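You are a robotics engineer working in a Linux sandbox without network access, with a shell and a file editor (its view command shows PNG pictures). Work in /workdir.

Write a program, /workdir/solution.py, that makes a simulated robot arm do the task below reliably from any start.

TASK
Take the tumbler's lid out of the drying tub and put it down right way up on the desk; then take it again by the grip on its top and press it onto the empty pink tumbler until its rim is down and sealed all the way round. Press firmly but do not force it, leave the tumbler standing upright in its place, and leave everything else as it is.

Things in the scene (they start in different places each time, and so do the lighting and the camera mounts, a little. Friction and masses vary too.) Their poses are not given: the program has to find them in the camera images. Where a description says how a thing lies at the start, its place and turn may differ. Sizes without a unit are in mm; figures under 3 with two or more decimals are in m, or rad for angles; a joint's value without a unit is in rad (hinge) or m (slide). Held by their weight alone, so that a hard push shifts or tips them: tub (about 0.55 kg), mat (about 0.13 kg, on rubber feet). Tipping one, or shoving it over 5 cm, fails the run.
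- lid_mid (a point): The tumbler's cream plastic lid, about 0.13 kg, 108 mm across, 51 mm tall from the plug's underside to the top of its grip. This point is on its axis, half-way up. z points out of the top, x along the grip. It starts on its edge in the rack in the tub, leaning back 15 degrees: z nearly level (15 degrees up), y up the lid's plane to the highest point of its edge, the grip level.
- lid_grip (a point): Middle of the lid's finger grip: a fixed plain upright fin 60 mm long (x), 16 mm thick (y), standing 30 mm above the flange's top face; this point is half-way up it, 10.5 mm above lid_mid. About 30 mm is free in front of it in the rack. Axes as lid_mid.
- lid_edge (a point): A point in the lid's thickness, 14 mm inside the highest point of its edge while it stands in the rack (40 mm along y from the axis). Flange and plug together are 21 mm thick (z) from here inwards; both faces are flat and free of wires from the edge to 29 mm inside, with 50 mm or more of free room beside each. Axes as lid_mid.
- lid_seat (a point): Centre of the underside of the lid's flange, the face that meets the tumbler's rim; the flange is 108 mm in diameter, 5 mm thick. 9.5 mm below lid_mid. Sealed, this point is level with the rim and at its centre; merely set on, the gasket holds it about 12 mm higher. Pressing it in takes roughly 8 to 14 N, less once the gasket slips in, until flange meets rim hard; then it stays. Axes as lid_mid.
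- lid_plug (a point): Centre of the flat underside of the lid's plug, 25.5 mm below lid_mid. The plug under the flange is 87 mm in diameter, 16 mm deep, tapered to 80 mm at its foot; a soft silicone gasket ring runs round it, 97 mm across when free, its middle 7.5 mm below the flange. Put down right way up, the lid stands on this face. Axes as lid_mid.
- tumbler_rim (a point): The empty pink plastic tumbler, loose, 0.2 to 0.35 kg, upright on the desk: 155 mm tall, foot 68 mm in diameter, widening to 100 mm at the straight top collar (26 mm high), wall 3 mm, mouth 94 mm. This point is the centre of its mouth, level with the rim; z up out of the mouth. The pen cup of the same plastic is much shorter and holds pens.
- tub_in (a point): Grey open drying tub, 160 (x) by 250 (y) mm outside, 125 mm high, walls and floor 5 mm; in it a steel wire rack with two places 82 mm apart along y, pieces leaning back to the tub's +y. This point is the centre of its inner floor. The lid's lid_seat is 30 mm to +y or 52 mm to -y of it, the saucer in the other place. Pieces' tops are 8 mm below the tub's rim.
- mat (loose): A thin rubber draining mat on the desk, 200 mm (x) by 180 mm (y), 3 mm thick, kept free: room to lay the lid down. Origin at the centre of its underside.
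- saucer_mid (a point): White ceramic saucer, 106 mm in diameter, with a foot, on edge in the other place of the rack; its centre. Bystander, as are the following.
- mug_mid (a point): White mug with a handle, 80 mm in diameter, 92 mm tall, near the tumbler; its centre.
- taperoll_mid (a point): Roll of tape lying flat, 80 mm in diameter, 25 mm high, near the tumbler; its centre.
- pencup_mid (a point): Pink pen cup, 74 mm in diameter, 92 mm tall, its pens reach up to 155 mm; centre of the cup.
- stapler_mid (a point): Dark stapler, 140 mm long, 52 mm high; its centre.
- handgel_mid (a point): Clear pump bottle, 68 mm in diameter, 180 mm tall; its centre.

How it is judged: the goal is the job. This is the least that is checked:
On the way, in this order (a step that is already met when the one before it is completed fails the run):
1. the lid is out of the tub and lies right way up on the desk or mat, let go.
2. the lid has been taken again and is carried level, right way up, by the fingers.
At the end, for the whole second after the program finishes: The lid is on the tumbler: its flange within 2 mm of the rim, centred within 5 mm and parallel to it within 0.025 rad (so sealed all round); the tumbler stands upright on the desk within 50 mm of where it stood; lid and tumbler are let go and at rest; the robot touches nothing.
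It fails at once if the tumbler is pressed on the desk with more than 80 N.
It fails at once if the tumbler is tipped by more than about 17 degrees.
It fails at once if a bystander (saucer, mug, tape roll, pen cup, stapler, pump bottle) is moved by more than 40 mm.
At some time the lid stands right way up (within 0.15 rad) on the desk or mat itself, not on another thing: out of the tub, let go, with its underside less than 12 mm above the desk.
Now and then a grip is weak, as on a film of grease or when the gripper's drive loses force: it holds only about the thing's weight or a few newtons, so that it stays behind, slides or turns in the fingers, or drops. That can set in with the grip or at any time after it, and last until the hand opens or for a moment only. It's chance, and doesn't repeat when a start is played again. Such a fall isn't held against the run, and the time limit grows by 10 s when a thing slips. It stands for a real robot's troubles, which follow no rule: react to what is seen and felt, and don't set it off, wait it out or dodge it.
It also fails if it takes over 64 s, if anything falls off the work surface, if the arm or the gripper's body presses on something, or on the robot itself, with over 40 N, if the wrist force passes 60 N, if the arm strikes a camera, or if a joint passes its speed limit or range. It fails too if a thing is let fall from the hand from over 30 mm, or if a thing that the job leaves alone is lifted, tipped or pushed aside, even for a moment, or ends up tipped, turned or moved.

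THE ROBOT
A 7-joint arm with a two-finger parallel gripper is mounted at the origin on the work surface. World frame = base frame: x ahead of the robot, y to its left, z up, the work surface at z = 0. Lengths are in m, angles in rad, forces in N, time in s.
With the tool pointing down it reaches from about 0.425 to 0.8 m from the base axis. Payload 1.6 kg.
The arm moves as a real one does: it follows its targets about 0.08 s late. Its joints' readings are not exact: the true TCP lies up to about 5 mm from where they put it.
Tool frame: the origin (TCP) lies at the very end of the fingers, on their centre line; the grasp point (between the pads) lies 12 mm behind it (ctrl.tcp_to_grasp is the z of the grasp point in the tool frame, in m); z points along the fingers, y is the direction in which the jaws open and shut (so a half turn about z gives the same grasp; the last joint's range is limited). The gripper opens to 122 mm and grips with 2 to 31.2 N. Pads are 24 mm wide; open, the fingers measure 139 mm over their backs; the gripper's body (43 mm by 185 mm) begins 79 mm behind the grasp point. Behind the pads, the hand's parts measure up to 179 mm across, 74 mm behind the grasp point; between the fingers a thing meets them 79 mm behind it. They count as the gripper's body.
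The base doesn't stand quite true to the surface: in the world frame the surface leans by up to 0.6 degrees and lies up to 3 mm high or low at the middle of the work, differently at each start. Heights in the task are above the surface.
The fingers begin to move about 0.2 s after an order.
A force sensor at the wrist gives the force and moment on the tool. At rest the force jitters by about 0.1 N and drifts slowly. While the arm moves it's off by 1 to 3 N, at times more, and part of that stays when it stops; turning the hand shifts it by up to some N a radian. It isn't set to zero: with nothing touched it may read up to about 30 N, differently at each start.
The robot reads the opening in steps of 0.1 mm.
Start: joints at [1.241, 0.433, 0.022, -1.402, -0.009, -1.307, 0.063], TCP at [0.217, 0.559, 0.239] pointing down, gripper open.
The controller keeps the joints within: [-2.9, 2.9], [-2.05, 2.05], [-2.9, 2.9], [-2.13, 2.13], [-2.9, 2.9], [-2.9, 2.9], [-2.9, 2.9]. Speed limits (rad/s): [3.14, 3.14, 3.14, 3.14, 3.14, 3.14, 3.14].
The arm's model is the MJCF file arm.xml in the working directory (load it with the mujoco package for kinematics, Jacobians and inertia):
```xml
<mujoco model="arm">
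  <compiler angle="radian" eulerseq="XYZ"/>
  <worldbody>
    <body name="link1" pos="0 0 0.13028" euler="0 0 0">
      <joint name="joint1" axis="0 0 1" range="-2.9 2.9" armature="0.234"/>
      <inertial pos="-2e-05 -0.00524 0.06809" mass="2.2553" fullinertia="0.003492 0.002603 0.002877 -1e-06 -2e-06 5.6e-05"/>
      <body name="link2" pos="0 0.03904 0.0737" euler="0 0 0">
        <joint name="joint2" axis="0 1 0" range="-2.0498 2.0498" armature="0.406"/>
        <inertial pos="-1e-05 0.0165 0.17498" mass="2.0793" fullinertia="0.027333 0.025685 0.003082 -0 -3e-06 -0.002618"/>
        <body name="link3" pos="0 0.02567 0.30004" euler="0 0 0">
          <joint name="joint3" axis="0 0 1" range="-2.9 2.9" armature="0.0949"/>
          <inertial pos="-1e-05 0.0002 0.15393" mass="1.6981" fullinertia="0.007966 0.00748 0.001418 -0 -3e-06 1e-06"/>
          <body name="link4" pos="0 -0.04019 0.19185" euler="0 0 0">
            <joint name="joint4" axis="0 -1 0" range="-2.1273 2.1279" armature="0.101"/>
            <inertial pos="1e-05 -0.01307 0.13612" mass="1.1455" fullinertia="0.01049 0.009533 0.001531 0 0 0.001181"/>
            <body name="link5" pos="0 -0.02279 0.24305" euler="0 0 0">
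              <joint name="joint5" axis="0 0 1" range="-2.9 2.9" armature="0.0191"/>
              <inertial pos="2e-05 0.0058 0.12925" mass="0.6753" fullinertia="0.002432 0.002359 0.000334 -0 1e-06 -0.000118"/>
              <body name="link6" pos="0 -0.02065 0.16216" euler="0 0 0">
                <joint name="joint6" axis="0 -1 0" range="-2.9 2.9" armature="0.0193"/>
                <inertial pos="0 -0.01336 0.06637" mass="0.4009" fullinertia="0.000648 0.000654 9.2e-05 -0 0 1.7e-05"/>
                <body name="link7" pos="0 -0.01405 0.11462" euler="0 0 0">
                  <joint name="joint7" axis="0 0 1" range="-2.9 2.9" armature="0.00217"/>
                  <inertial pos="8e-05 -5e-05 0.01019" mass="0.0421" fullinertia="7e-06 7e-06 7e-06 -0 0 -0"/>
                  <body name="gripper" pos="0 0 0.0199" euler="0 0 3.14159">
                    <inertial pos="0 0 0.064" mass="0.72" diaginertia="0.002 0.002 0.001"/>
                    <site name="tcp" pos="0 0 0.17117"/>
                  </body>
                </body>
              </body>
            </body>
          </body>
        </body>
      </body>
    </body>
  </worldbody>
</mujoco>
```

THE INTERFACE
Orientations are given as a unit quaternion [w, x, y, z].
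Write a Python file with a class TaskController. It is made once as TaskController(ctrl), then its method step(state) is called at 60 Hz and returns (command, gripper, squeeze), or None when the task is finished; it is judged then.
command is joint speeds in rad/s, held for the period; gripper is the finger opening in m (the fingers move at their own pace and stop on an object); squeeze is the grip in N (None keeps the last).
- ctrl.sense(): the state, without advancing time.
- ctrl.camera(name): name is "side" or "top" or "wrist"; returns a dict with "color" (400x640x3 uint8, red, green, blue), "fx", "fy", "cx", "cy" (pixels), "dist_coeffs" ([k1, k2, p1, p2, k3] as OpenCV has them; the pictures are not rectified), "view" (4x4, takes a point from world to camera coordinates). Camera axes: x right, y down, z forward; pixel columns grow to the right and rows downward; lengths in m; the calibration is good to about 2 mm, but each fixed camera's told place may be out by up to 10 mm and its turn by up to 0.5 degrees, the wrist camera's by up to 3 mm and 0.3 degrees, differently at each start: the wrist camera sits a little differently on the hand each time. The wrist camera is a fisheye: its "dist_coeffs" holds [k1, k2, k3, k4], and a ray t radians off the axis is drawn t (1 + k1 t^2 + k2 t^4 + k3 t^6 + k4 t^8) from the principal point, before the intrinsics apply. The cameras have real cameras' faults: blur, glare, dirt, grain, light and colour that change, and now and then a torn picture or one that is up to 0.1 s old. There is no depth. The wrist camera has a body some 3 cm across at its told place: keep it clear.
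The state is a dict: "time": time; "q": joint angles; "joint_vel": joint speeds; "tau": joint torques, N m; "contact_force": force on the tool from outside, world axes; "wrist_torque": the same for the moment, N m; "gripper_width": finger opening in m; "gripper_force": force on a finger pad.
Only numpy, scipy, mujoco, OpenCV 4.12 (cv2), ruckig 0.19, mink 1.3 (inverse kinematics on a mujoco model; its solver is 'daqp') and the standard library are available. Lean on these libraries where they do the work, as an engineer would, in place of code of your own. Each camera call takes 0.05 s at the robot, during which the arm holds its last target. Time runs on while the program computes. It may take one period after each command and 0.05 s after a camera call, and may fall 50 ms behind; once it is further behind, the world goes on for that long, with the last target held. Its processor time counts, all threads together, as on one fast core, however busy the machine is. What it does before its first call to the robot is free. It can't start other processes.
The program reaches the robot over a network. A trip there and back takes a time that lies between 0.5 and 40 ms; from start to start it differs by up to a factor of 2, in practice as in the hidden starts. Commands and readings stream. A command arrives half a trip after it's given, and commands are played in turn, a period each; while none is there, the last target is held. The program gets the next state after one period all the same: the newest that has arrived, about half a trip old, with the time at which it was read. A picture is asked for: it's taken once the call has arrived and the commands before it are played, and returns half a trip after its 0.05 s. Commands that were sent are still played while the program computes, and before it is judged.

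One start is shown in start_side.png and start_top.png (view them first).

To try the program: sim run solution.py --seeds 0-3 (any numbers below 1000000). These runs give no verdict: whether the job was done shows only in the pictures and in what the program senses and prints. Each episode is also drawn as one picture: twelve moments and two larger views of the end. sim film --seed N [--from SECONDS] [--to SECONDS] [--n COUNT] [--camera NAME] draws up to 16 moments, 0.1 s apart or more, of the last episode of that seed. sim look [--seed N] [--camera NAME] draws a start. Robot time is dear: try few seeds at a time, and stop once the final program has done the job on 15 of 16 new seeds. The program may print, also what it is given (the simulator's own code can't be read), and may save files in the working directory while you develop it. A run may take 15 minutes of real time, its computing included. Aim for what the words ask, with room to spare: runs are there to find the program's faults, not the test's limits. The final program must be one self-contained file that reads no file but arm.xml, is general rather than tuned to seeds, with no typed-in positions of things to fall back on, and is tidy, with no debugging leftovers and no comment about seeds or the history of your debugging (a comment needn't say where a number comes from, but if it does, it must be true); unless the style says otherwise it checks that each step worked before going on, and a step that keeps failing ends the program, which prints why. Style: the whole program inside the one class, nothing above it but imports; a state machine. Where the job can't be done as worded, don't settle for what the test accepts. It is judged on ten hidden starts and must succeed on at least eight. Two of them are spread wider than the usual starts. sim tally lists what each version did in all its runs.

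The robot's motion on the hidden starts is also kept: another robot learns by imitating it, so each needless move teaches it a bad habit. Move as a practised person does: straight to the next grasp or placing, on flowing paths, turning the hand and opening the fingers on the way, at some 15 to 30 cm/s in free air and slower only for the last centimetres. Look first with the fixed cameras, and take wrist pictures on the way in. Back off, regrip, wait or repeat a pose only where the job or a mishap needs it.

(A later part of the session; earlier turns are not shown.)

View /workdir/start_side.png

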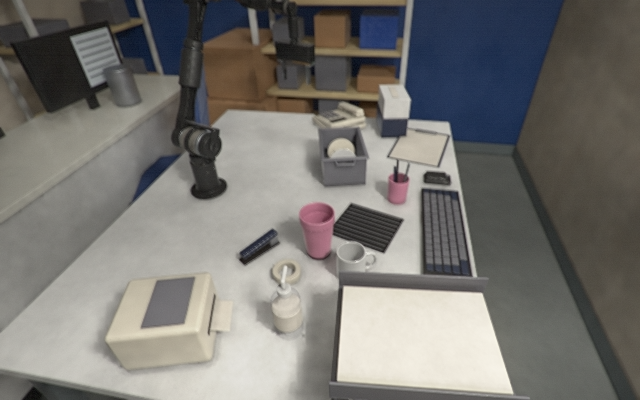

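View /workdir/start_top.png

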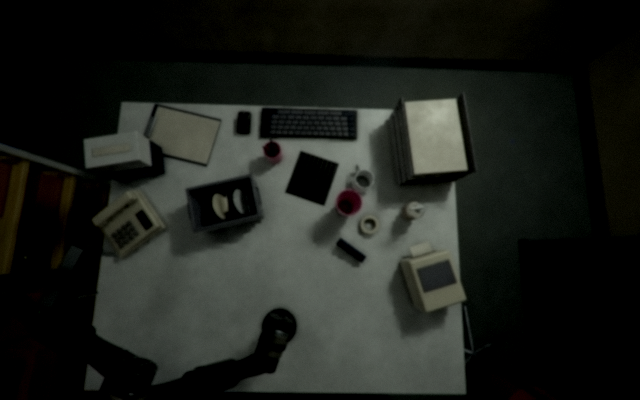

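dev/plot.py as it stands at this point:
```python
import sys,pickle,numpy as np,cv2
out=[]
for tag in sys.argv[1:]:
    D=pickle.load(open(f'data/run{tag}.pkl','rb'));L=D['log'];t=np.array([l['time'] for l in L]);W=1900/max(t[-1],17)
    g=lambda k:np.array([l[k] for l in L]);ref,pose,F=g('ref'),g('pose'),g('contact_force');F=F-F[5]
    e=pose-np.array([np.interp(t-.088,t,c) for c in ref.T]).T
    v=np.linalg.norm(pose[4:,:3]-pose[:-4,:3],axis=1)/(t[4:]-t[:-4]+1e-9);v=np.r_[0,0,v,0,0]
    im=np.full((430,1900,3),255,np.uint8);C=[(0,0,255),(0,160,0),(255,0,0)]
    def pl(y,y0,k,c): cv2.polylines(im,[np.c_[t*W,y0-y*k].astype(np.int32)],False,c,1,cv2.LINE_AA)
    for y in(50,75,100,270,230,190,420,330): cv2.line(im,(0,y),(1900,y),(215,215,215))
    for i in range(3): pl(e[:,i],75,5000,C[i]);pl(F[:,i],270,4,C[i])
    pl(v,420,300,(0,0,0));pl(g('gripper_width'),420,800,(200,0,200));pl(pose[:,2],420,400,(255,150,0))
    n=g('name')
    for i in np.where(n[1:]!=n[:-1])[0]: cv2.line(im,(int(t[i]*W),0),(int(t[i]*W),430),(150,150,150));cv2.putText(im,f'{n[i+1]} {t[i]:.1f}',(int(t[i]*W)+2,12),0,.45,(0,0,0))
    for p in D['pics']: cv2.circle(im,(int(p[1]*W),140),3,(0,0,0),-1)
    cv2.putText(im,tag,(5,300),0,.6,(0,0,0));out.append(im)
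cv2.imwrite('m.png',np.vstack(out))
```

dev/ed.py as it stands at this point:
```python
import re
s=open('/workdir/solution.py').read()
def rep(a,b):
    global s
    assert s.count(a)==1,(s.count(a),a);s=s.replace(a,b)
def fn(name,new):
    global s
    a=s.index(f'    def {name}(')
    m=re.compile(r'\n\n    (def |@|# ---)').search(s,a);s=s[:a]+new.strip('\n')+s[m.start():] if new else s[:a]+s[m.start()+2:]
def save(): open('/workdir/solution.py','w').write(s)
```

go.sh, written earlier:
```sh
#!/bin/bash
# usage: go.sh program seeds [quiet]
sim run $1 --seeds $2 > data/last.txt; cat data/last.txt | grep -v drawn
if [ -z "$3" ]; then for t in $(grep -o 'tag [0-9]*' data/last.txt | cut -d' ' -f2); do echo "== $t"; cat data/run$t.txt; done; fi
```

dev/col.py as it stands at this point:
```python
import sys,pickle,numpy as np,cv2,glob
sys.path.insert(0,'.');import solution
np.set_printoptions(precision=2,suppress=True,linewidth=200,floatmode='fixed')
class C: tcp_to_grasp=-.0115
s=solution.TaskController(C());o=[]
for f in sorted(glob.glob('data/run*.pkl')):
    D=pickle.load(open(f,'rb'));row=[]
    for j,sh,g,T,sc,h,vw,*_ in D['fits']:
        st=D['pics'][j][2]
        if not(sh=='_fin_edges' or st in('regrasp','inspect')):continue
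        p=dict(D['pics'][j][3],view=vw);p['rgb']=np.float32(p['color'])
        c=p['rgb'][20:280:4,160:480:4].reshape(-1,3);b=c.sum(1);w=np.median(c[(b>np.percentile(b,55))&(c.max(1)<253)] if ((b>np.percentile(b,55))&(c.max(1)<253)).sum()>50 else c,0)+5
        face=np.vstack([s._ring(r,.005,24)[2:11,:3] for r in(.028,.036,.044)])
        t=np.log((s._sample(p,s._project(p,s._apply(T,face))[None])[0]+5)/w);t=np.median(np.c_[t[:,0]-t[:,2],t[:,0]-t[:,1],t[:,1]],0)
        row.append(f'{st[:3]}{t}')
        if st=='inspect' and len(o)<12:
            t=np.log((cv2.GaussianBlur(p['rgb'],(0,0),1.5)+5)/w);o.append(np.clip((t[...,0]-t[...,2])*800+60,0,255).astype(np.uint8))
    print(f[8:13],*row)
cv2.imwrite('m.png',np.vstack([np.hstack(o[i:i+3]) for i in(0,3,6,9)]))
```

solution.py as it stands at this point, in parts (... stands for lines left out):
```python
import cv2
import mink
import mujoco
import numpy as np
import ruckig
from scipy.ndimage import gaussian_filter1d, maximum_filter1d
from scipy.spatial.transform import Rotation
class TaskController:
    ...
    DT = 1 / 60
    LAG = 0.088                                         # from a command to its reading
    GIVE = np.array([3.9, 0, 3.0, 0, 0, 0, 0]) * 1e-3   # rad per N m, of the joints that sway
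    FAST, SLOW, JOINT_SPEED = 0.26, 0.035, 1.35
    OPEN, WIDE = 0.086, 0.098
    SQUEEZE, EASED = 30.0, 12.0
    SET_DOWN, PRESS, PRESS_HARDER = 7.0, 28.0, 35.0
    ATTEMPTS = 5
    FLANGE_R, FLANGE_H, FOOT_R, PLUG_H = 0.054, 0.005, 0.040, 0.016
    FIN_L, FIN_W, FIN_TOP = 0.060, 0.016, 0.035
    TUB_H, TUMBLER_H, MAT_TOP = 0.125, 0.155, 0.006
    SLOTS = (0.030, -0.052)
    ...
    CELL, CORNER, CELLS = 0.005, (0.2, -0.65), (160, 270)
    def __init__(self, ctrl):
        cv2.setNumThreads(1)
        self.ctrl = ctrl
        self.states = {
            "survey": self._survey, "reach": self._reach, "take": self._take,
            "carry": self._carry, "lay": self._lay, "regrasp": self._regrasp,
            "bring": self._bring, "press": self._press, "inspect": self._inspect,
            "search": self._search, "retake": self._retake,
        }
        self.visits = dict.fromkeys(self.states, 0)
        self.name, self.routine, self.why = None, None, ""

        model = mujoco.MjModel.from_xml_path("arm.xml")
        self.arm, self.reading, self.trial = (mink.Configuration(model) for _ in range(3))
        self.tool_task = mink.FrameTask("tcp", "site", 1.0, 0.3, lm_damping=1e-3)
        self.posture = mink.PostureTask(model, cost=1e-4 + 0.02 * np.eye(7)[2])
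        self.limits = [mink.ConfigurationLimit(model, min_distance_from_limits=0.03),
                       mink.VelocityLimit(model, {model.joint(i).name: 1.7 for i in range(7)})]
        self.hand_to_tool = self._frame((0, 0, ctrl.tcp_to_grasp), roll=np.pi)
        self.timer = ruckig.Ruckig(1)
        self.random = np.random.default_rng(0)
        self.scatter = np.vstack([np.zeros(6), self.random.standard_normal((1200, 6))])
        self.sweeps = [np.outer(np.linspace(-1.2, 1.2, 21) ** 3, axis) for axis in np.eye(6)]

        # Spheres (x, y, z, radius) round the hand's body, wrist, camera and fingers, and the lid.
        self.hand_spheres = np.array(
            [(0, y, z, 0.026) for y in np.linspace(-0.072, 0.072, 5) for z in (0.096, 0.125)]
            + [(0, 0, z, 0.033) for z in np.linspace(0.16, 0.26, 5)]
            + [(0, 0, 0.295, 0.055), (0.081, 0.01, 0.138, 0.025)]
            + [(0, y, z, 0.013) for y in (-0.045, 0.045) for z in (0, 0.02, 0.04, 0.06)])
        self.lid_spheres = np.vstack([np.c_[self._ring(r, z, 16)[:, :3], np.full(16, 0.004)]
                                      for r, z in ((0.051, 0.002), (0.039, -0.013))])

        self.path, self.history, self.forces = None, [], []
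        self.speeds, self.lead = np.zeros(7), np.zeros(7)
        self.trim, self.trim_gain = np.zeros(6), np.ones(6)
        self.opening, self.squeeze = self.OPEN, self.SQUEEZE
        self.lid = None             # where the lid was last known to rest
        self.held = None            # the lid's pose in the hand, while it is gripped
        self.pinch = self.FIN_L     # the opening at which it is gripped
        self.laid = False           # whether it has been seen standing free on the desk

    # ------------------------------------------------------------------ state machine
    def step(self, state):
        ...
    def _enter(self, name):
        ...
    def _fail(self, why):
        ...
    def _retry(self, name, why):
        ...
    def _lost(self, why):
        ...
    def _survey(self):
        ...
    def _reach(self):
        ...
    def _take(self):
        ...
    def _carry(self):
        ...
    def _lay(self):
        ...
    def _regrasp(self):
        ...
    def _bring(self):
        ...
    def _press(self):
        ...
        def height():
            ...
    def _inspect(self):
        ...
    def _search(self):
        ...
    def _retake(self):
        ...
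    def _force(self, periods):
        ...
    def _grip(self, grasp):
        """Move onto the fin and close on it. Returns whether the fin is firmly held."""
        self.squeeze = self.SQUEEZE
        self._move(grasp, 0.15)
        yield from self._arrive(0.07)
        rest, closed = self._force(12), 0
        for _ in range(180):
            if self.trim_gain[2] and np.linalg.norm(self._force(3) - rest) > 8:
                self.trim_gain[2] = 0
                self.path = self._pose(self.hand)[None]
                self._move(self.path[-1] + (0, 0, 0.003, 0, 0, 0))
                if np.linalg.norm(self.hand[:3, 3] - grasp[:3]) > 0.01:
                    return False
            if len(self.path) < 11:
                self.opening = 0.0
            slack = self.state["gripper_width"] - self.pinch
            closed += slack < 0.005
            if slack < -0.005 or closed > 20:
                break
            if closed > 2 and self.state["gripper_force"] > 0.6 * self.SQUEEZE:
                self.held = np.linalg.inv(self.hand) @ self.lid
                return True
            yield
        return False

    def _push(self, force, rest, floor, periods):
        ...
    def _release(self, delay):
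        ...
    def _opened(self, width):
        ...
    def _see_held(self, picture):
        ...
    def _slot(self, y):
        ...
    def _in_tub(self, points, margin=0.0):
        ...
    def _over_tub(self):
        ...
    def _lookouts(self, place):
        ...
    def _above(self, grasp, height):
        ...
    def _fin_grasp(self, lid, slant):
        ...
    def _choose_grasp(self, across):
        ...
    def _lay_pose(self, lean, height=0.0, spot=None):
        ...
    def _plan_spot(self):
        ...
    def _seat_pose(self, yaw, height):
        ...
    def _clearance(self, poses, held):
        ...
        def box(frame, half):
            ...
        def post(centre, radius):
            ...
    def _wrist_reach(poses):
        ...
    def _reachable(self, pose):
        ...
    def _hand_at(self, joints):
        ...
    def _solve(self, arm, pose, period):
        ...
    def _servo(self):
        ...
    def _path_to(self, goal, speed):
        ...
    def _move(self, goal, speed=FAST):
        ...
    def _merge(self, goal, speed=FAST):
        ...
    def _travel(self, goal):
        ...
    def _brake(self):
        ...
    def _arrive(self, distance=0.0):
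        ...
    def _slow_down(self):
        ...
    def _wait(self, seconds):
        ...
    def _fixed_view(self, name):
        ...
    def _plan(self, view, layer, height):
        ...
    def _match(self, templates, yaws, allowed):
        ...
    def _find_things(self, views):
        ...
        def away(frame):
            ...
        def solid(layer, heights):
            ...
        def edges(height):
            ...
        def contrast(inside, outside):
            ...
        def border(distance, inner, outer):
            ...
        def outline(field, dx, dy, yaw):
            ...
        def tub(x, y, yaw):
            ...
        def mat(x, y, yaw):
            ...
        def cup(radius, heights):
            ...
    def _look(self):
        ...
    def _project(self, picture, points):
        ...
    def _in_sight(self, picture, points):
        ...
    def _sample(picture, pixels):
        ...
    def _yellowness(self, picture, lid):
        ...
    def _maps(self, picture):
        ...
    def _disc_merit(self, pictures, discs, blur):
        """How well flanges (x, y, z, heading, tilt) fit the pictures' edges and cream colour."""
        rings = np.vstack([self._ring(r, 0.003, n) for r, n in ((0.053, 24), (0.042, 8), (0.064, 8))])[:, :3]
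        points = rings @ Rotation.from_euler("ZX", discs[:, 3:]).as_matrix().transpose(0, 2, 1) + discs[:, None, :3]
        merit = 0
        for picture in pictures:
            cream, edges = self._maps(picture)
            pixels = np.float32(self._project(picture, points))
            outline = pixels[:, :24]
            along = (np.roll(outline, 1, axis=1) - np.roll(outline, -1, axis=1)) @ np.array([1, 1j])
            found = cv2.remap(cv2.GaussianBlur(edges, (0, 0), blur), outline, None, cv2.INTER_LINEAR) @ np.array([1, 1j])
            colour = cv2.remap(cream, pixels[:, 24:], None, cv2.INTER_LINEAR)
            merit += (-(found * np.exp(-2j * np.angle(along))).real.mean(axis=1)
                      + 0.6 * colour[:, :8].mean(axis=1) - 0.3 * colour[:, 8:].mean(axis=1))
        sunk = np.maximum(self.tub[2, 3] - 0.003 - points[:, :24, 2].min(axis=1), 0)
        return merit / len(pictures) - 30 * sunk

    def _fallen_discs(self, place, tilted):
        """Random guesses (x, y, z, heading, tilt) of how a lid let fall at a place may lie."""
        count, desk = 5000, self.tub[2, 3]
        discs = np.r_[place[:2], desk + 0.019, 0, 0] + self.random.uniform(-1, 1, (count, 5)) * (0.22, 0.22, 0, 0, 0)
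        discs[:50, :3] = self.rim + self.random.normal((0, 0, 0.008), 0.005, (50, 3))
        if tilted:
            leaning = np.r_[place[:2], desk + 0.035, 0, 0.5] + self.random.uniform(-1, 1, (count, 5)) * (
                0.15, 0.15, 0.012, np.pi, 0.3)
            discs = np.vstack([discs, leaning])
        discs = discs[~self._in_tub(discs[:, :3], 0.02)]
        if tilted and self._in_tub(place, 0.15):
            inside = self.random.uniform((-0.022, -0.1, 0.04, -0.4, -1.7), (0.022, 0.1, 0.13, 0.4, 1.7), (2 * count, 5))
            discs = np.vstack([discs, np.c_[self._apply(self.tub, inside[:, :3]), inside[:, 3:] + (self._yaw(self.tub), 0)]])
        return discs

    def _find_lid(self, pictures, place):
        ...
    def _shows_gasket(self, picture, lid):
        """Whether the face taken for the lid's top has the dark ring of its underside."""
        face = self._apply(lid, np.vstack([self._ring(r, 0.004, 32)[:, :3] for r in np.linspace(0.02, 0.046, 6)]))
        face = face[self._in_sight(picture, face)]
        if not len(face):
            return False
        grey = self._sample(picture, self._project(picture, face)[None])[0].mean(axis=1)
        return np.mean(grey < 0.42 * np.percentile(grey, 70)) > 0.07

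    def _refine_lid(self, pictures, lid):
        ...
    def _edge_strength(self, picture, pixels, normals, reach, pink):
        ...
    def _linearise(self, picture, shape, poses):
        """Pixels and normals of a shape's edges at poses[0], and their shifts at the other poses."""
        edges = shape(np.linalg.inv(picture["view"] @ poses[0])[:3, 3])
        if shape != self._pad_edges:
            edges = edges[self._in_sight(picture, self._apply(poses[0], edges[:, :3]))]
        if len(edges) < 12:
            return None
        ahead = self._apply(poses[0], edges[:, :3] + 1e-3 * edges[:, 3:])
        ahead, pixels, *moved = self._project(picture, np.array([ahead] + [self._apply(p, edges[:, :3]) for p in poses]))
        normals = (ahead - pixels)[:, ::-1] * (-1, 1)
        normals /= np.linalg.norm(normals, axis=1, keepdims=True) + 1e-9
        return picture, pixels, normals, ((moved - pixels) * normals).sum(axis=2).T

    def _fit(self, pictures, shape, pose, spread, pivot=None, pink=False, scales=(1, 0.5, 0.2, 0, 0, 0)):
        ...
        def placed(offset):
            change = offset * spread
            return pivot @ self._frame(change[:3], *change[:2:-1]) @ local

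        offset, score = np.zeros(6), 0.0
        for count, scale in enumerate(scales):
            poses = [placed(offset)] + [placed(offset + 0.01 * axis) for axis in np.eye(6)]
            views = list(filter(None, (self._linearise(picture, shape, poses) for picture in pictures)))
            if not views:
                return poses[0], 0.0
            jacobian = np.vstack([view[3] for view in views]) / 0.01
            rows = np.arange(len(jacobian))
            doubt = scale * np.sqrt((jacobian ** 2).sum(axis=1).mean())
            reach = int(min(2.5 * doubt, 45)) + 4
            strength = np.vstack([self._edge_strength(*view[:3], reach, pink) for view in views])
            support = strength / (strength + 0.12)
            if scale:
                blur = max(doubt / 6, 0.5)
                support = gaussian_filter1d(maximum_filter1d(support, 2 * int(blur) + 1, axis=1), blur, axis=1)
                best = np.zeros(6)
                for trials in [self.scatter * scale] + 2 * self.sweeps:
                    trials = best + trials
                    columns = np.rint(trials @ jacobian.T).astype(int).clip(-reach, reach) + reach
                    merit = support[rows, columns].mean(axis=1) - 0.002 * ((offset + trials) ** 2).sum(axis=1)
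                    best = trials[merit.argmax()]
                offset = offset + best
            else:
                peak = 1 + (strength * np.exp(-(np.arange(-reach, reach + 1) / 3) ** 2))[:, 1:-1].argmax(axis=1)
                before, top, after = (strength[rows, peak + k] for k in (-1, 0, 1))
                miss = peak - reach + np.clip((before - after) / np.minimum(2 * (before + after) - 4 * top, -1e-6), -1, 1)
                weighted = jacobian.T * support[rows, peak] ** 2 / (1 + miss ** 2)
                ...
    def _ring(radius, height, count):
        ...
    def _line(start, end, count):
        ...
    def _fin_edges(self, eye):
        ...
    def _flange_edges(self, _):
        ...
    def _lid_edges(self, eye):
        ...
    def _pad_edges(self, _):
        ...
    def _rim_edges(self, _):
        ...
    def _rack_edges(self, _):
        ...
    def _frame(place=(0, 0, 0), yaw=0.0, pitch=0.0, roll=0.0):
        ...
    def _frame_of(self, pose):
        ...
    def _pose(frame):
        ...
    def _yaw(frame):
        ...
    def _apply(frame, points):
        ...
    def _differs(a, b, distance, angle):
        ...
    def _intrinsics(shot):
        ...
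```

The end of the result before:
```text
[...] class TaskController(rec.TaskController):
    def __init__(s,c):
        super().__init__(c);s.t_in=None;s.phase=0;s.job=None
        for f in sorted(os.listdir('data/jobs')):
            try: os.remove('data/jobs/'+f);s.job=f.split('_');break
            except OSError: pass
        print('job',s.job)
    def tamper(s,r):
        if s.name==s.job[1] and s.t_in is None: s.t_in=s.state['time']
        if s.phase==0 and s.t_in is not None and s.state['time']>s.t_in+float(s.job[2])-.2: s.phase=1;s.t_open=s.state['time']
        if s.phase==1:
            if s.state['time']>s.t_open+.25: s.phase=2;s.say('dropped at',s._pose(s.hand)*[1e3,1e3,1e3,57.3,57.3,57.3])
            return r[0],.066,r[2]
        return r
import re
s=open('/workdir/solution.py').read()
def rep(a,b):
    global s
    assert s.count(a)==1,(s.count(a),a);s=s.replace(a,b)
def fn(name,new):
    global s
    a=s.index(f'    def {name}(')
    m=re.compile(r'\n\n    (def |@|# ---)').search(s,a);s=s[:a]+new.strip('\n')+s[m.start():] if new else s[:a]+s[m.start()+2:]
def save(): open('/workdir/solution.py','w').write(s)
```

```bash
cd /workdir && touch data/jobs/1_carry_0.55 data/jobs/2_carry_0.7 data/jobs/3_carry_0.9 && dev/go.sh dev/drop.py 21-23; python dev/plot.py 15499
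```

View /workdir/m.png

```text
seed 21: ran (24.37 s, 0.36 s of it while the program computed)
  peaks (forces smoothed over 0.04 s; joint_speed as a share of its limit): {'wrist_N': 27.69, 'joint_speed': 0.42}
  printed:
    job ['2', 'carry', '0.7']
    6.0 s: the lid slipped from the fingers
    Done: the lid is sealed.
    tag 22243 t 23.0667
seed 22: ran (24.1 s, 0.36 s of it while the program computed)
  peaks (forces smoothed over 0.04 s; joint_speed as a share of its limit): {'wrist_N': 28.68, 'joint_speed': 0.43}
  printed:
    job ['1', 'carry', '0.55']
    5.3 s: the lid slipped from the fingers
    Done: the lid is sealed.
    tag 14226 t 22.8
seed 23: ran (17.16 s, 0.52 s of it while the program computed)
  peaks (forces smoothed over 0.04 s; joint_speed as a share of its limit): {'wrist_N': 9.44, 'joint_speed': 0.41}
  printed:
    job ['3', 'carry', '0.9']
    6.0 s: the lid slipped from the fingers
    11.9 s: the grip on the fin failed
    Stopped: the lid has fallen where its grip is out of reach.
    tag 16462 t 15.8583
3 run
== 22243
0.00 -> survey 
   0.57 pic5 _pad_edges 0.86 [212.1 562.  244.7  69.    0.5   0.4] hand: 
0.57 -> reach 
   3.23 pic6 _rack_edges 0.57 [494.9 333.7  -5.9 -31.4   0.    0. ] hand: 
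   3.32 pic7 _rack_edges 0.57 [494.9 334.   -4.2 -31.5   0.    0. ] hand: 
   3.32 pic7 _fin_edges 0.50 [510.2 358.7  58.6 -31.5   0.   75. ] hand: 
   yellow 0.15
   3.32 pic7 _fin_edges 0.17 [467.8 289.8  59.2 -31.5   0.   75. ] hand: 
   yellow 0.031
3.32 -> take 
4.87 -> carry 
dropped at [ 504.   347.6  176.2 -122.    23.6   -0.3]
6.00 -> search 
   8.83 pic9 _flange_edges 0.65 [490.  327.4  50.5 -22.4  -3.4  31.2] hand: 
   8.92 pic9 _lid_edges 0.55 [489.8 327.4  50.4 -41.9   7.5  31.2] hand: [  75.9   -0.  -168.    79.6    7.5   31.3]
   8.95 pic9 _flange_edges 0.56 [488.2 324.8  56.2 -52.5   3.1  21.5] hand: 
   9.03 pic9 _lid_edges 0.50 [488.6 325.3  54.4 -33.2  -1.4  22.9] hand: [  78.4    0.1 -164.    88.3   -1.4   22.9]
   9.07 pic9 _flange_edges 0.43 [487.1 322.   67.3 -15.1  -0.2   2.2] hand: 
   9.15 pic9 _lid_edges 0.39 [487.1 322.8  65.9 -35.6   0.5   2.3] hand: [  81.3    0.1 -152.5   85.9    0.5    2.4]
  FOUND [489.8 327.4  50.4 -41.9   7.5  31.2]
9.15 -> retake 
   10.12 pic10 _flange_edges 0.62 [489.9 327.4  50.6 -42.    8.1  30. ] hand: 
   10.20 pic10 _lid_edges 0.50 [489.8 327.5  50.4 -41.3   7.1  30.8] hand: [  17.2   -5.7 -102.    90.5    0.1   13.3]
11.70 -> carry 
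15.08 -> lay (array([644. , -89.4,  17.8, -40. ,   0. ,   0. ]), 0.0, array([37.]))
   15.17 pic11 _lid_edges 0.53 [644.2 -93.   41.7 -40.1  -0.4   0. ] hand: [ -2.   -0.2 -21.4  89.9  -0.2  12.7]
   15.20 pic11 _lid_edges 0.60 [644.2 -93.3  40.9 -37.4  -0.1   2.4] hand: [ -1.9  -0.  -22.2  92.6  -0.5  15.1]
16.80 -> regrasp 
   16.88 pic12 _lid_edges 0.66 [643.2 -89.8  19.8 -38.1   0.   -0.2] hand: [ -5.4  -6.2 -62.7  92.2   0.4   1.1]
17.88 -> bring 
   19.38 pic13 _rim_edges 0.48 [ 544.6 -251.9  155.3    0.     0.     0. ] hand: 
   19.47 pic14 _rim_edges 0.48 [ 544.7 -251.7  155.2    0.     0.     0. ] hand: 
   19.50 pic14 _lid_edges 0.51 [ 572.6 -206.5  202.8  -29.2    0.2   -0.3] hand: [ -2.9  -0.1 -20.2  90.5  -0.1  -0. ]
   19.53 pic14 _lid_edges 0.52 [ 572.6 -205.9  200.9  -27.8    0.3    1.2] hand: [ -3.4  -0.4 -22.2  91.9   0.1   1.5]
20.18 -> press 
22.27 -> inspect 
   23.00 pic15 _lid_edges 0.56 [ 545.7 -252.   157.1  -28.3    0.4   -0.9] hand: [ -4.7   1.9 -82.3  91.8   0.3  -1. ]
23.07 -> done 
== 14226
0.00 -> survey 
   0.56 pic5 _pad_edges 0.83 [212.5 560.7 243.   69.1   0.4   0.3] hand: 
0.56 -> reach 
   2.66 pic6 _rack_edges 0.60 [451.7 320.5  -5.1  21.3   0.    0. ] hand: 
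   2.74 pic7 _rack_edges 0.59 [451.6 320.8  -4.8  21.1   0.    0. ] hand: 
   2.74 pic7 _fin_edges 0.43 [441.  348.8  58.4  21.1   0.   75. ] hand: 
   yellow 0.059
   2.74 pic7 _fin_edges 0.26 [470.2 272.2  58.7  21.1   0.   75. ] hand: 
   yellow -0.058
2.74 -> take 
4.29 -> carry 
dropped at [443.4 334.4 136.8 -69.1  24.1  -0.5]
5.26 -> search 
   7.87 pic9 _flange_edges 0.79 [436.8 342.8  62.5  23.8  -1.9  58.3] hand: 
   7.95 pic9 _lid_edges 0.65 [436.7 343.   61.7  18.6   6.5  58. ] hand: [  42.4   -6.1 -154.3   87.5    6.5   58.1]
   7.98 pic9 _flange_edges 0.47 [432.  354.8  56.4  20.    1.9  74.1] hand: 
   8.07 pic9 _lid_edges 0.41 [432.3 353.5  57.4  17.9  12.3  73.1] hand: [  31.1   -6.4 -158.6   86.8   12.3   73.2]
   8.10 pic9 _flange_edges 0.47 [ 433.7  350.3   57.6   20.     1.9 -105.9] hand: 
   8.18 pic9 _lid_edges 0.35 [ 433.8  349.8   58.3   26.3  -16.3 -106.6] hand: [  35.1   -6.4 -157.8   95.2  -16.4 -106.5]
   8.22 pic9 _flange_edges 0.75 [436.6 343.2  61.   34.2 -16.3  56.1] hand: 
   8.30 pic9 _lid_edges 0.65 [436.7 343.   61.6  22.3   0.7  58.1] hand: [  42.4   -6.1 -154.5   91.2    0.7   58.2]
  FOUND [436.7 343.   61.7  18.6   6.5  58. ]
8.30 -> retake 
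   9.20 pic10 _flange_edges 0.75 [436.7 342.8  62.2  18.6   6.5  58. ] hand: 
   9.28 pic10 _lid_edges 0.61 [436.6 343.   61.9  19.    5.8  58.1] hand: [  15.5   -2.9 -102.5   90.3   -0.    34.8]
10.78 -> carry 
14.10 -> lay (array([555.2, -73.9,  17.2,   0. ,   0. ,   0. ]), 0.0, array([26.5]))
   14.18 pic11 _lid_edges 0.67 [555.4 -75.5  38.2  -0.5  -0.2  -0.1] hand: [-12.6   0.1 -21.4  89.9  -0.2  34. ]
   14.22 pic11 _lid_edges 0.65 [555.6 -75.6  37.7   0.7   0.6  -0.2] hand: [-12.8   0.3 -22.   91.3  -0.2  33.8]
16.23 -> regrasp 
   16.32 pic12 _lid_edges 0.69 [554.3 -76.9  18.3  -0.2   0.1   0.6] hand: [ -2.3   2.7 -62.5  89.8  -0.1   1.2]
17.33 -> bring 
   19.08 pic13 _rim_edges 0.44 [ 524.9 -346.3  153.     0.     0.     0. ] hand: 
   19.17 pic14 _rim_edges 0.43 [ 524.9 -346.1  153.3    0.     0.     0. ] hand: 
   19.20 pic14 _lid_edges 0.59 [ 528.9 -305.3  204.6   -6.1   -0.1   -0.3] hand: [ -1.5   0.1 -19.9  89.8  -0.   -0.1]
   19.23 pic14 _lid_edges 0.62 [ 528.9 -304.8  202.7   -5.8   -0.     1.7] hand: [ -2.    0.  -21.7  90.2   0.1   1.9]
19.82 -> press 
22.00 -> inspect 
   22.73 pic15 _lid_edges 0.44 [ 525.3 -346.2  154.7   -6.4    0.1   -0.9] hand: [ -2.9   2.1 -82.   90.2   0.1  -1.1]
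22.80 -> done 
== 16462
0.00 -> survey 
   0.57 pic5 _pad_edges 0.81 [216.  559.1 251.4  68.6   0.    0.4] hand: 
0.57 -> reach 
   3.06 pic6 _rack_edges 0.56 [462.5 326.1  -2.1 -14.8   0.    0. ] hand: 
   3.15 pic7 _rack_edges 0.59 [462.6 326.2  -2.6 -14.8   0.    0. ] hand: 
   3.15 pic7 _fin_edges 0.38 [470.8 355.2  60.7 -14.8   0.   75. ] hand: 
   yellow 0.051
   3.15 pic7 _fin_edges 0.19 [449.5 276.3  60.9 -14.8   0.   75. ] hand: 
   yellow -0.034
3.15 -> take 
4.70 -> carry 
dropped at [ 466.2  339.6  210.8 -104.9   21.9   -0.5]
6.03 -> search 
   9.06 pic9 _flange_edges 0.69 [464.4 331.9  54.2  -3.7  -7.4  38.7] hand: 
   9.14 pic9 _lid_edges 0.61 [464.4 332.4  53.2 -13.1  -0.3  38.6] hand: [  62.7    0.8 -165.2   91.7   -0.2   38.6]
   9.18 pic9 _flange_edges 0.50 [466.2 337.7  61.1  -9.2   4.7 -33.3] hand: 
   9.26 pic9 _lid_edges 0.36 [466.5 337.7  61.3  -9.7   5.4 -33.6] hand: [  57.     1.4 -157.2   95.     5.5  -33.6]
   9.29 pic9 _flange_edges 0.47 [464.4 333.2  51.9 -13.7  -0.1  30.7] hand: 
   9.38 pic9 _lid_edges 0.59 [464.3 332.4  52.8 -16.2   2.1  37.4] hand: [  62.7    0.7 -165.7   88.6    2.2   37.4]
  FOUND [466.5 337.7  61.3  -9.7   5.4 -33.6]
9.38 -> retake 
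   10.28 pic10 _flange_edges 0.46 [465.9 336.7  60.5  -9.8   6.2 -33.7] hand: 
   10.36 pic10 _lid_edges 0.33 [466.4 336.9  61.  -11.2   5.7 -33.9] hand: [-28.3   0.9 -99.5  88.8   0.8  -9.9]
11.89 -> search 
   12.51 pic11 _lid_edges 0.26 [453.9 346.   61.4  -7.8   5.7 -35.3] hand: [ -4.6 -14.  -21.4  92.7  -1.4 -11.4]
   15.54 pic13 _flange_edges 0.65 [441.4 339.8  53.4  -3.7  -1.1  36. ] hand: 
   15.62 pic13 _lid_edges 0.59 [441.4 340.2  52.4 -13.9   6.2  34.6] hand: [  62.   -21.9 -163.6   90.8    6.1   34.7]
   15.66 pic13 _flange_edges 0.48 [443.8 346.   59.8 -30.9  -3.6 -31.7] hand: 
   15.74 pic13 _lid_edges 0.33 [443.9 345.9  60.6 -13.6   6.5 -31.3] hand: [  55.9  -20.9 -155.4   91.1    6.4  -31.3]
   15.78 pic13 _flange_edges 0.64 [441.3 339.7  53.   -2.   -1.9  33.7] hand: 
   15.86 pic13 _lid_edges 0.60 [441.4 340.1  52.4 -15.6   7.4  34.1] hand: [  62.1  -21.9 -163.7   89.1    7.3   34.1]
  FOUND [443.9 345.9  60.6 -13.6   6.5 -31.3]
15.86 -> retake 
15.86 -> failed
```

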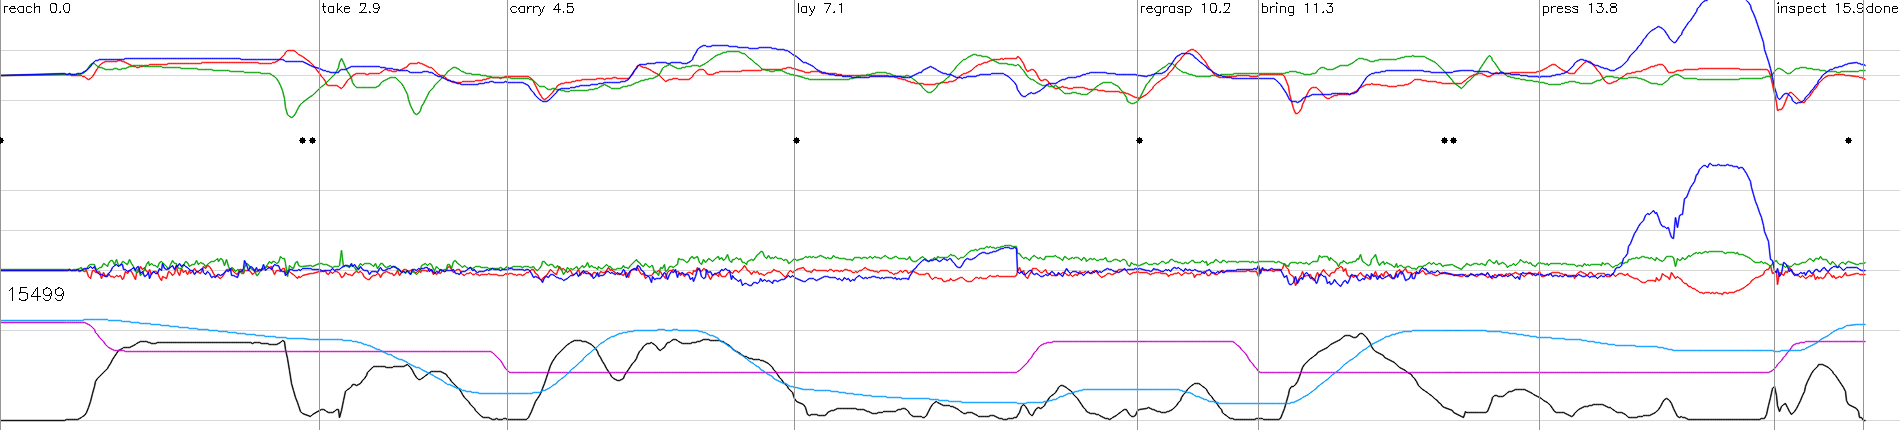

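```bash
cd /workdir && cat dev/zoom.py dev/f1.py; python dev/zoom.py 16462:9
```

View /workdir/m.png

```text
import sys,pickle,numpy as np,cv2
sys.path.insert(0,'.');import solution
class C: tcp_to_grasp=-.0115
s=solution.TaskController(C());o=[]
for a in sys.argv[1:]:
    tag,i=a.split(':');i=int(i);D=pickle.load(open(f'data/run{tag}.pkl','rb'));p=D['pics'][i][3]
    im=cv2.resize(p['color'][130:320,240:440,::-1],None,fx=3.2,fy=3.2,interpolation=cv2.INTER_CUBIC)
    for f,c in zip([f for f in D['fits'] if f[0]==i and f[1]=='_lid_edges'],((0,0,255),(255,0,0),(0,255,0))):
        p=dict(p,view=f[6]);T=f[3]
        for u in s._project(p,s._apply(T,s._lid_edges(s._apply(np.linalg.inv(T),np.linalg.inv(p['view'])[:3,3]))[:,:3])): cv2.circle(im,tuple(((u-(240,130)+.5)*3.2).astype(int)),1,c,-1)
    cv2.putText(im,a,(5,20),0,.6,(0,255,255));o.append(im)
while len(o)%3:o.append(o[0]*0)
cv2.imwrite('m.png',np.vstack([np.hstack(o[i:i+3]) for i in range(0,len(o),3)]))
import sys,pickle,numpy as np,cv2,time,glob
sys.path.insert(0,'.');sys.path.insert(0,'dev');import solution
from vis import run
np.set_printoptions(precision=0,suppress=True,linewidth=170)
class C: tcp_to_grasp=-.0115
s=solution.TaskController(C());k=[1e3]*3+[57.3]*3
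og=s._shows_gasket
def g(p,l):
    r=og(p,l)
    if r: print('      gasket')
    return r
s._shows_gasket=g
for tag in sys.argv[1:]:
    D=pickle.load(open(f'data/run{tag}.pkl','rb'))
    for P,pl,s.tub,s.rim in D['finds'][:3]:
        for p in P:p['rgb']=np.float32(p['color'])
        T=run(s._find_lid(P,pl));print(tag,len(P),None if T is None else s._pose(T)*k)
    L=D['log'];v=abs(np.array([l['joint_vel'] for l in L]));print('   speeds',{n:(round(v[[l['name']==n for l in L]].max(),1),int(v[[l['name']==n for l in L]].max(0).argmax())) for n in dict.fromkeys(l['name'] for l in L)})
```

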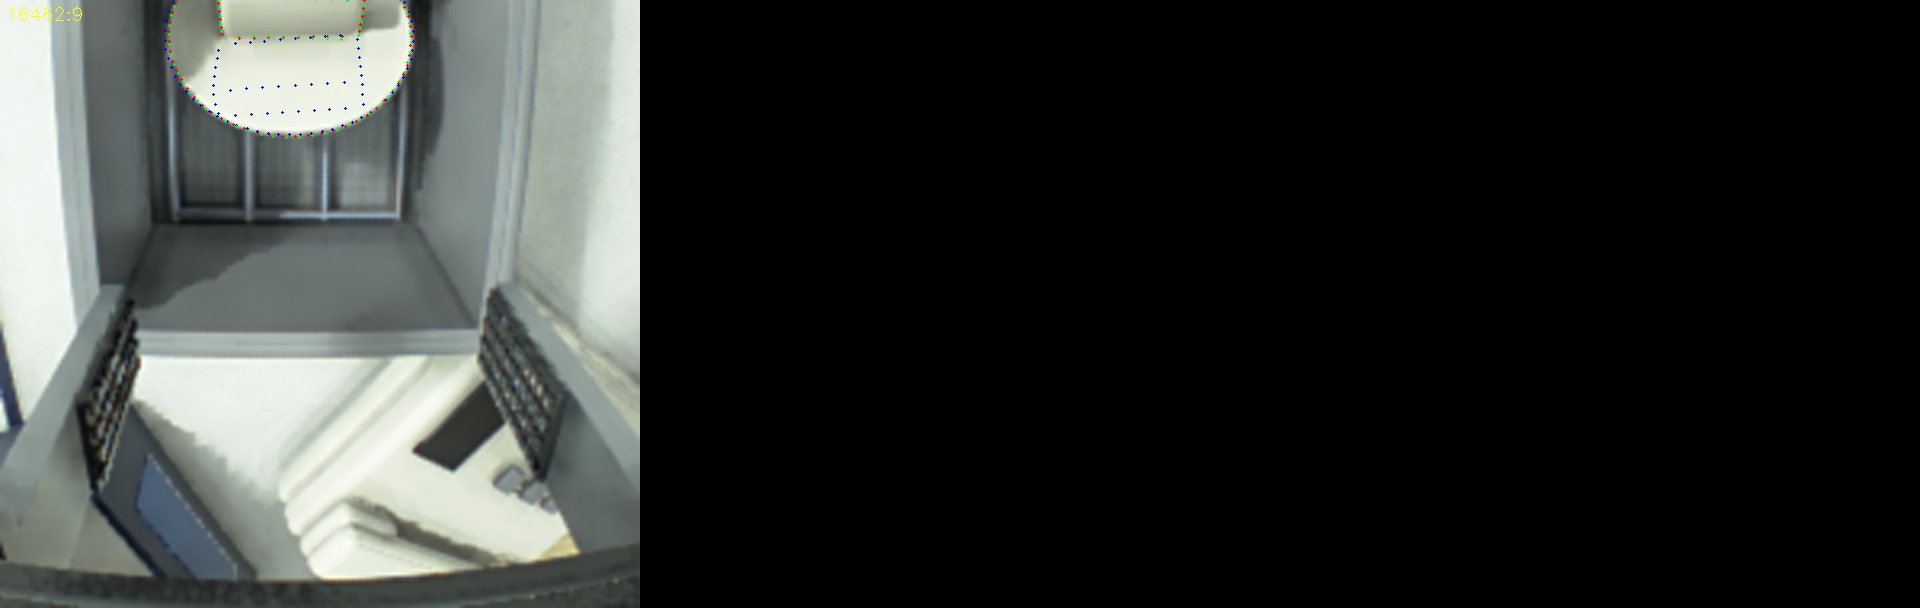

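```bash
cd /workdir && python dev/f1.py 16462; cat > dev/g2.py <<'E'
import sys,pickle,numpy as np,cv2,glob
sys.path.insert(0,'.');import solution
class C: tcp_to_grasp=-.0115
s=solution.TaskController(C());o=[]
for fn in glob.glob('data/run*.pkl')+glob.glob('data/old/run*.pkl'):
    try: D=pickle.load(open(fn,'rb'))
    except Exception: continue
    if not D.get('finds'): continue
    seen=set()
    fl={f[0] for f in D['fits'] if f[1]=='_flange_edges'}
    for i in sorted(fl):
        F=[f for f in D['fits'] if f[0]==i and f[1]=='_lid_edges']
        if not F: continue
        f=max(F,key=lambda f:f[4]); 
        if f[4]<.3: continue
        p=dict(D['pics'][i][3],view=f[6]);p['rgb']=np.float32(p['color']);T=f[3]
        face=s._apply(T,np.vstack([s._ring(r,.004,32)[:,:3] for r in np.linspace(.02,.046,6)]))
        px=s._project(p,face);g=s._sample(p,px[None])[0].mean(1);r=g/np.percentile(g,70)
        c=px.mean(0).astype(int);im=cv2.getRectSubPix(p['color'],(100,100),(float(c[0]),float(c[1])))[:,:,::-1]
        im=cv2.resize(im,None,fx=2.4,fy=2.4)
        for u in px[r<.42]: cv2.circle(im,tuple(((u-c+50)*2.4).astype(int)),1,(0,0,255),-1)
        cv2.putText(im,f'{fn[-9:-4]}:{i} {f[4]:.2f} {(r<.42).mean():.2f} {(r<.3).mean():.2f}',(2,14),0,.5,(0,255,255));o.append(im)
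while len(o)%8:o.append(o[0]*0)
cv2.imwrite('m.png',np.vstack([np.hstack(o[i:i+8]) for i in range(0,len(o),8)]))
E
python dev/g2.py
```

View /workdir/m.png

```text
      gasket
      gasket
16462 2 [466. 338.  61. -10.   5. -34.]
      gasket
      gasket
16462 2 [444. 346.  61. -14.   7. -31.]
   speeds {'survey': (np.float64(0.0), 0), 'reach': (np.float64(1.2), 6), 'take': (np.float64(0.9), 6), 'carry': (np.float64(0.8), 4), 'search': (np.float64(1.3), 6), 'retake': (np.float64(0.8), 5), 'failed': (np.float64(0.0), 0)}
```

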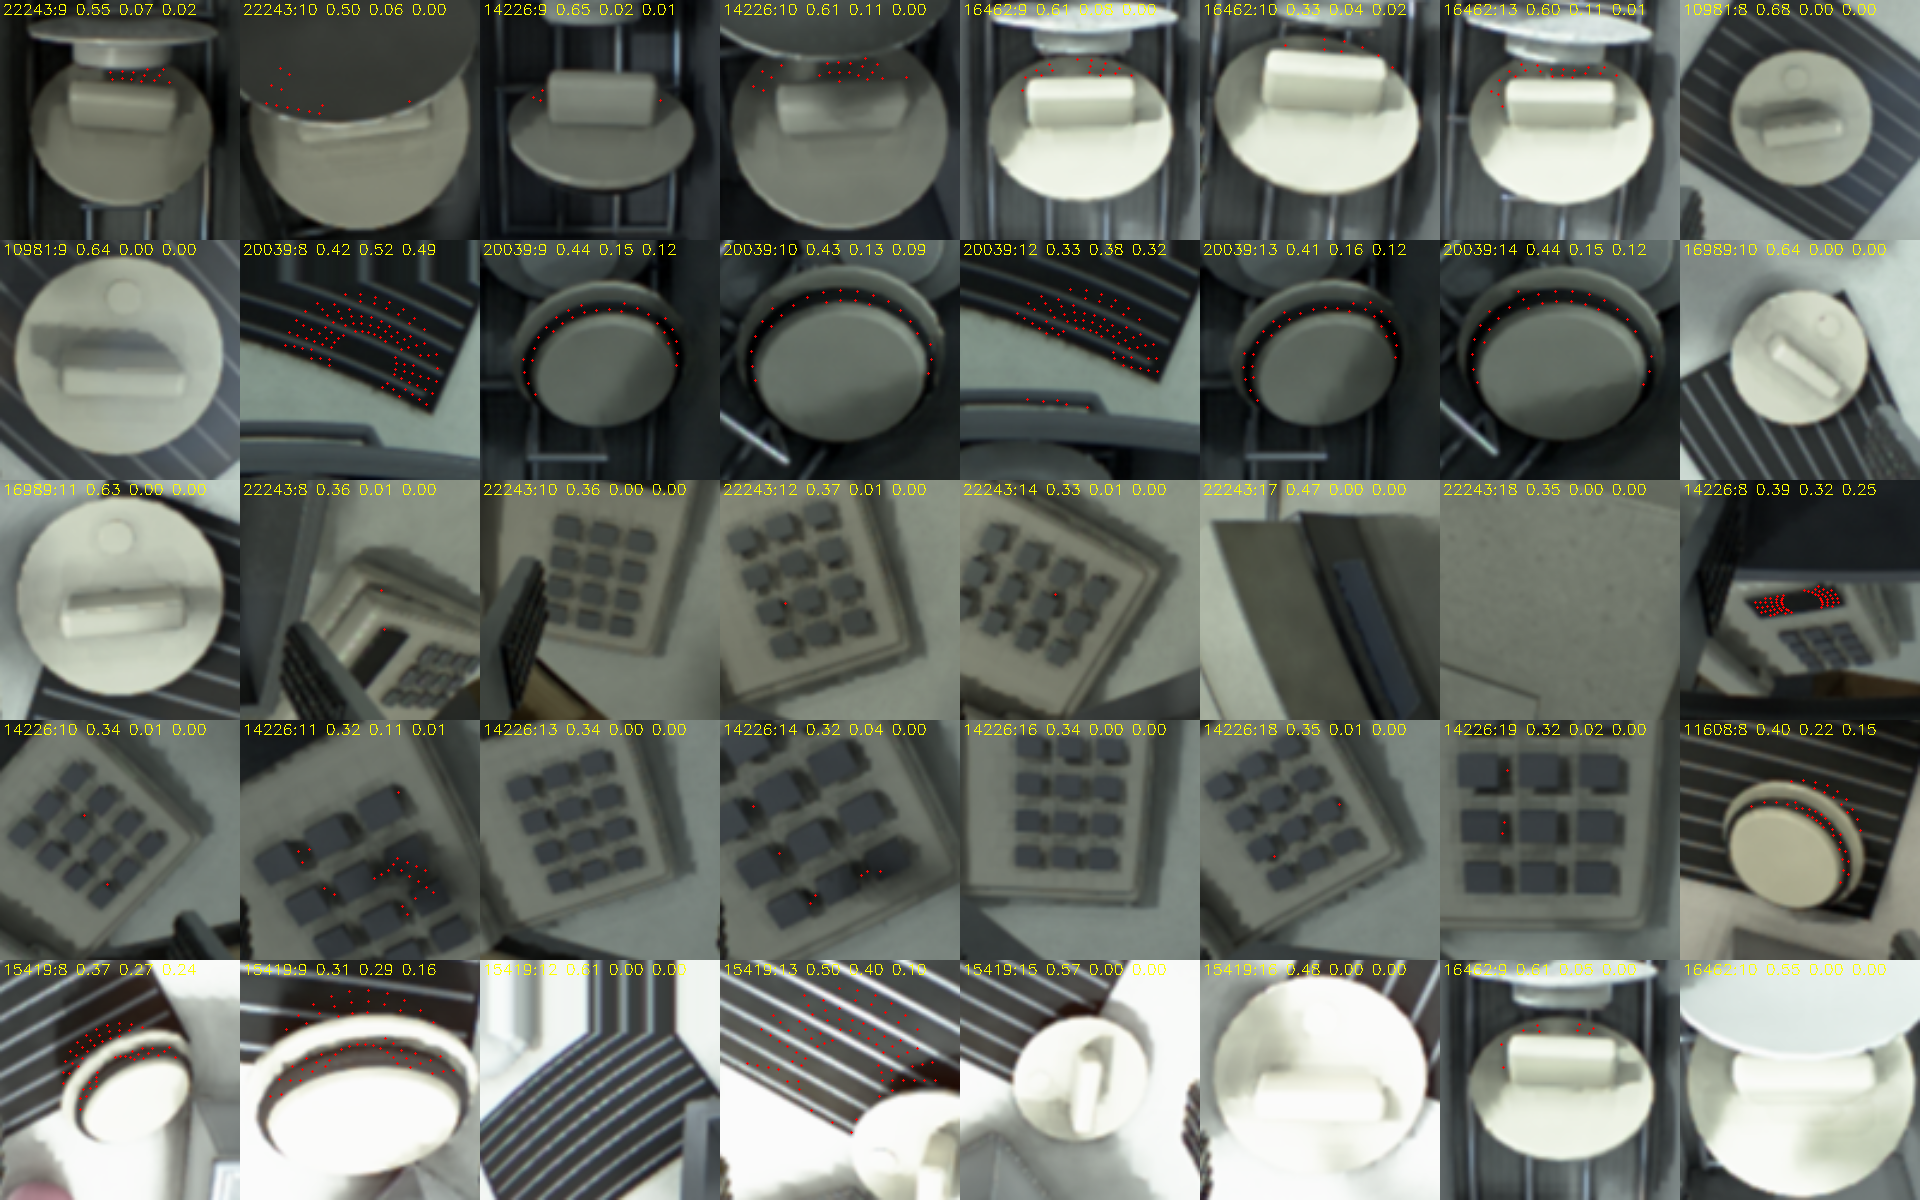

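```bash
cd /workdir && cat > /tmp/e.py <<'E'
import sys;sys.path.insert(0,'dev')
import ed
from ed import rep,save
rep("np.mean(grey < 0.42 * np.percentile(grey, 70)) > 0.07","np.mean(grey < 0.3 * np.percentile(grey, 70)) > 0.06")
rep("""        self.lid = None             # where the lid was last known to rest
""","""        self.state, self.hand = None, None
        self.told_mount, self.mount = None, None        # hand to wrist camera: as told, and as seen
        self.tub, self.mat, self.rim, self.pen_cup = None, None, None, None
        self.spot, self.lean = None, 0.0                # where the lid is laid, and how it comes down
        self.fell, self.views = None, []                # where it was lost, and pictures of that place
        self.lid = None             # where the lid was last known to rest
""")
rep("""        self.laid = False           # whether it has been seen standing free on the desk
""","""        self.laid = False           # whether it has been seen standing free on the desk
        self.pressed_home = False   # whether the press ended at the rim's height
""")
rep("""            if self.trim_gain[2] and np.linalg.norm(self._force(3) - rest) > 8:
                self.trim_gain[2] = 0
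""","""            if not touched and np.linalg.norm(self._force(3) - rest) > 8:
                # The fingertips have met something: ease off, and grip only if they are at the fin.
                touched, self.trim_gain[2] = True, 0
""")
rep("rest, closed = self._force(12), 0","rest, closed, touched = self._force(12), 0, False")
rep("""            found = cv2.remap(cv2.GaussianBlur(edges, (0, 0), blur), outline, None, cv2.INTER_LINEAR) @ np.array([1, 1j])
""","""            edges = cv2.GaussianBlur(edges, (0, 0), blur)
            found = cv2.remap(edges, outline, None, cv2.INTER_LINEAR) @ np.array([1, 1j])
""")
rep("""        discs = np.r_[place[:2], desk + 0.019, 0, 0] + self.random.uniform(-1, 1, (count, 5)) * (0.22, 0.22, 0, 0, 0)
""","""
        def around(middle, spread):
            return middle + self.random.uniform(-1, 1, (count, 5)) * spread

        discs = around(np.r_[place[:2], desk + 0.019, 0, 0], (0.22, 0.22, 0, 0, 0))
""")
rep("""            leaning = np.r_[place[:2], desk + 0.035, 0, 0.5] + self.random.uniform(-1, 1, (count, 5)) * (
                0.15, 0.15, 0.012, np.pi, 0.3)
""","""            leaning = around(np.r_[place[:2], desk + 0.035, 0, 0.5], (0.15, 0.15, 0.012, np.pi, 0.3))
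""")
rep("""            inside = self.random.uniform((-0.022, -0.1, 0.04, -0.4, -1.7), (0.022, 0.1, 0.13, 0.4, 1.7), (2 * count, 5))
            discs = np.vstack([discs, np.c_[self._apply(self.tub, inside[:, :3]), inside[:, 3:] + (self._yaw(self.tub), 0)]])
""","""            middle, spread = np.r_[0, 0, 0.085, self._yaw(self.tub), 0], (0.022, 0.1, 0.045, 0.4, 1.7)
            inside = np.vstack([around(middle, spread), around(middle, spread)])
            discs = np.vstack([discs, np.c_[self._apply(self.tub, inside[:, :3]), inside[:, 3:]]])
""")
rep("""        ahead, pixels, *moved = self._project(picture, np.array([ahead] + [self._apply(p, edges[:, :3]) for p in poses]))
""","""        points = np.array([ahead] + [self._apply(pose, edges[:, :3]) for pose in poses])
        ahead, pixels, *moved = self._project(picture, points)
""")
rep("""                miss = peak - reach + np.clip((before - after) / np.minimum(2 * (before + after) - 4 * top, -1e-6), -1, 1)
""","""                bend = np.minimum(2 * (before + after) - 4 * top, -1e-6)
                miss = peak - reach + np.clip((before - after) / bend, -1, 1)
""")
save()
E
python /tmp/e.py; awk 'length>118{print FILENAME": "FNR": "length}' solution.py; python -m pyflakes solution.py 2>&1 | head; for c in $(grep -oE '\b[A-Z][A-Z_]{2,}\b' solution.py | sort -u); do n=$(grep -cE "\b$c\b" solution.py); [ $n -lt 2 ] && echo $c; done; for c in $(grep -oP 'def \K_\w+' solution.py); do n=$(grep -cE "\b$c\b" solution.py); [ $n -lt 2 ] && echo unused $c; done; python dev/f1.py 16462 22243 14226 | grep -v speeds; ls data/old | head -50 >/dev/null; cp data/old/run20039.pkl data/old/run11608.pkl data/old/run15419.pkl data/ 2>/dev/null; python dev/f1.py 20039 11608 15419| grep -v speeds
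```

```text
WARP_INVERSE_MAP
unused __init__
16462 2 [464. 332.  53. -13.  -0.  39.]
16462 2 [441. 340.  52. -14.   6.  35.]
22243 2 [490. 327.  51. -43.   8.  32.]
14226 2 [437. 343.  62.  18.   7.  58.]
20039 1 None
      gasket
      gasket
      gasket
20039 2 None
20039 1 None
      gasket
11608 1 None
      gasket
15419 1 None
15419 1 None
15419 2 [560. -94.  38.  25. -24.  42.]
```

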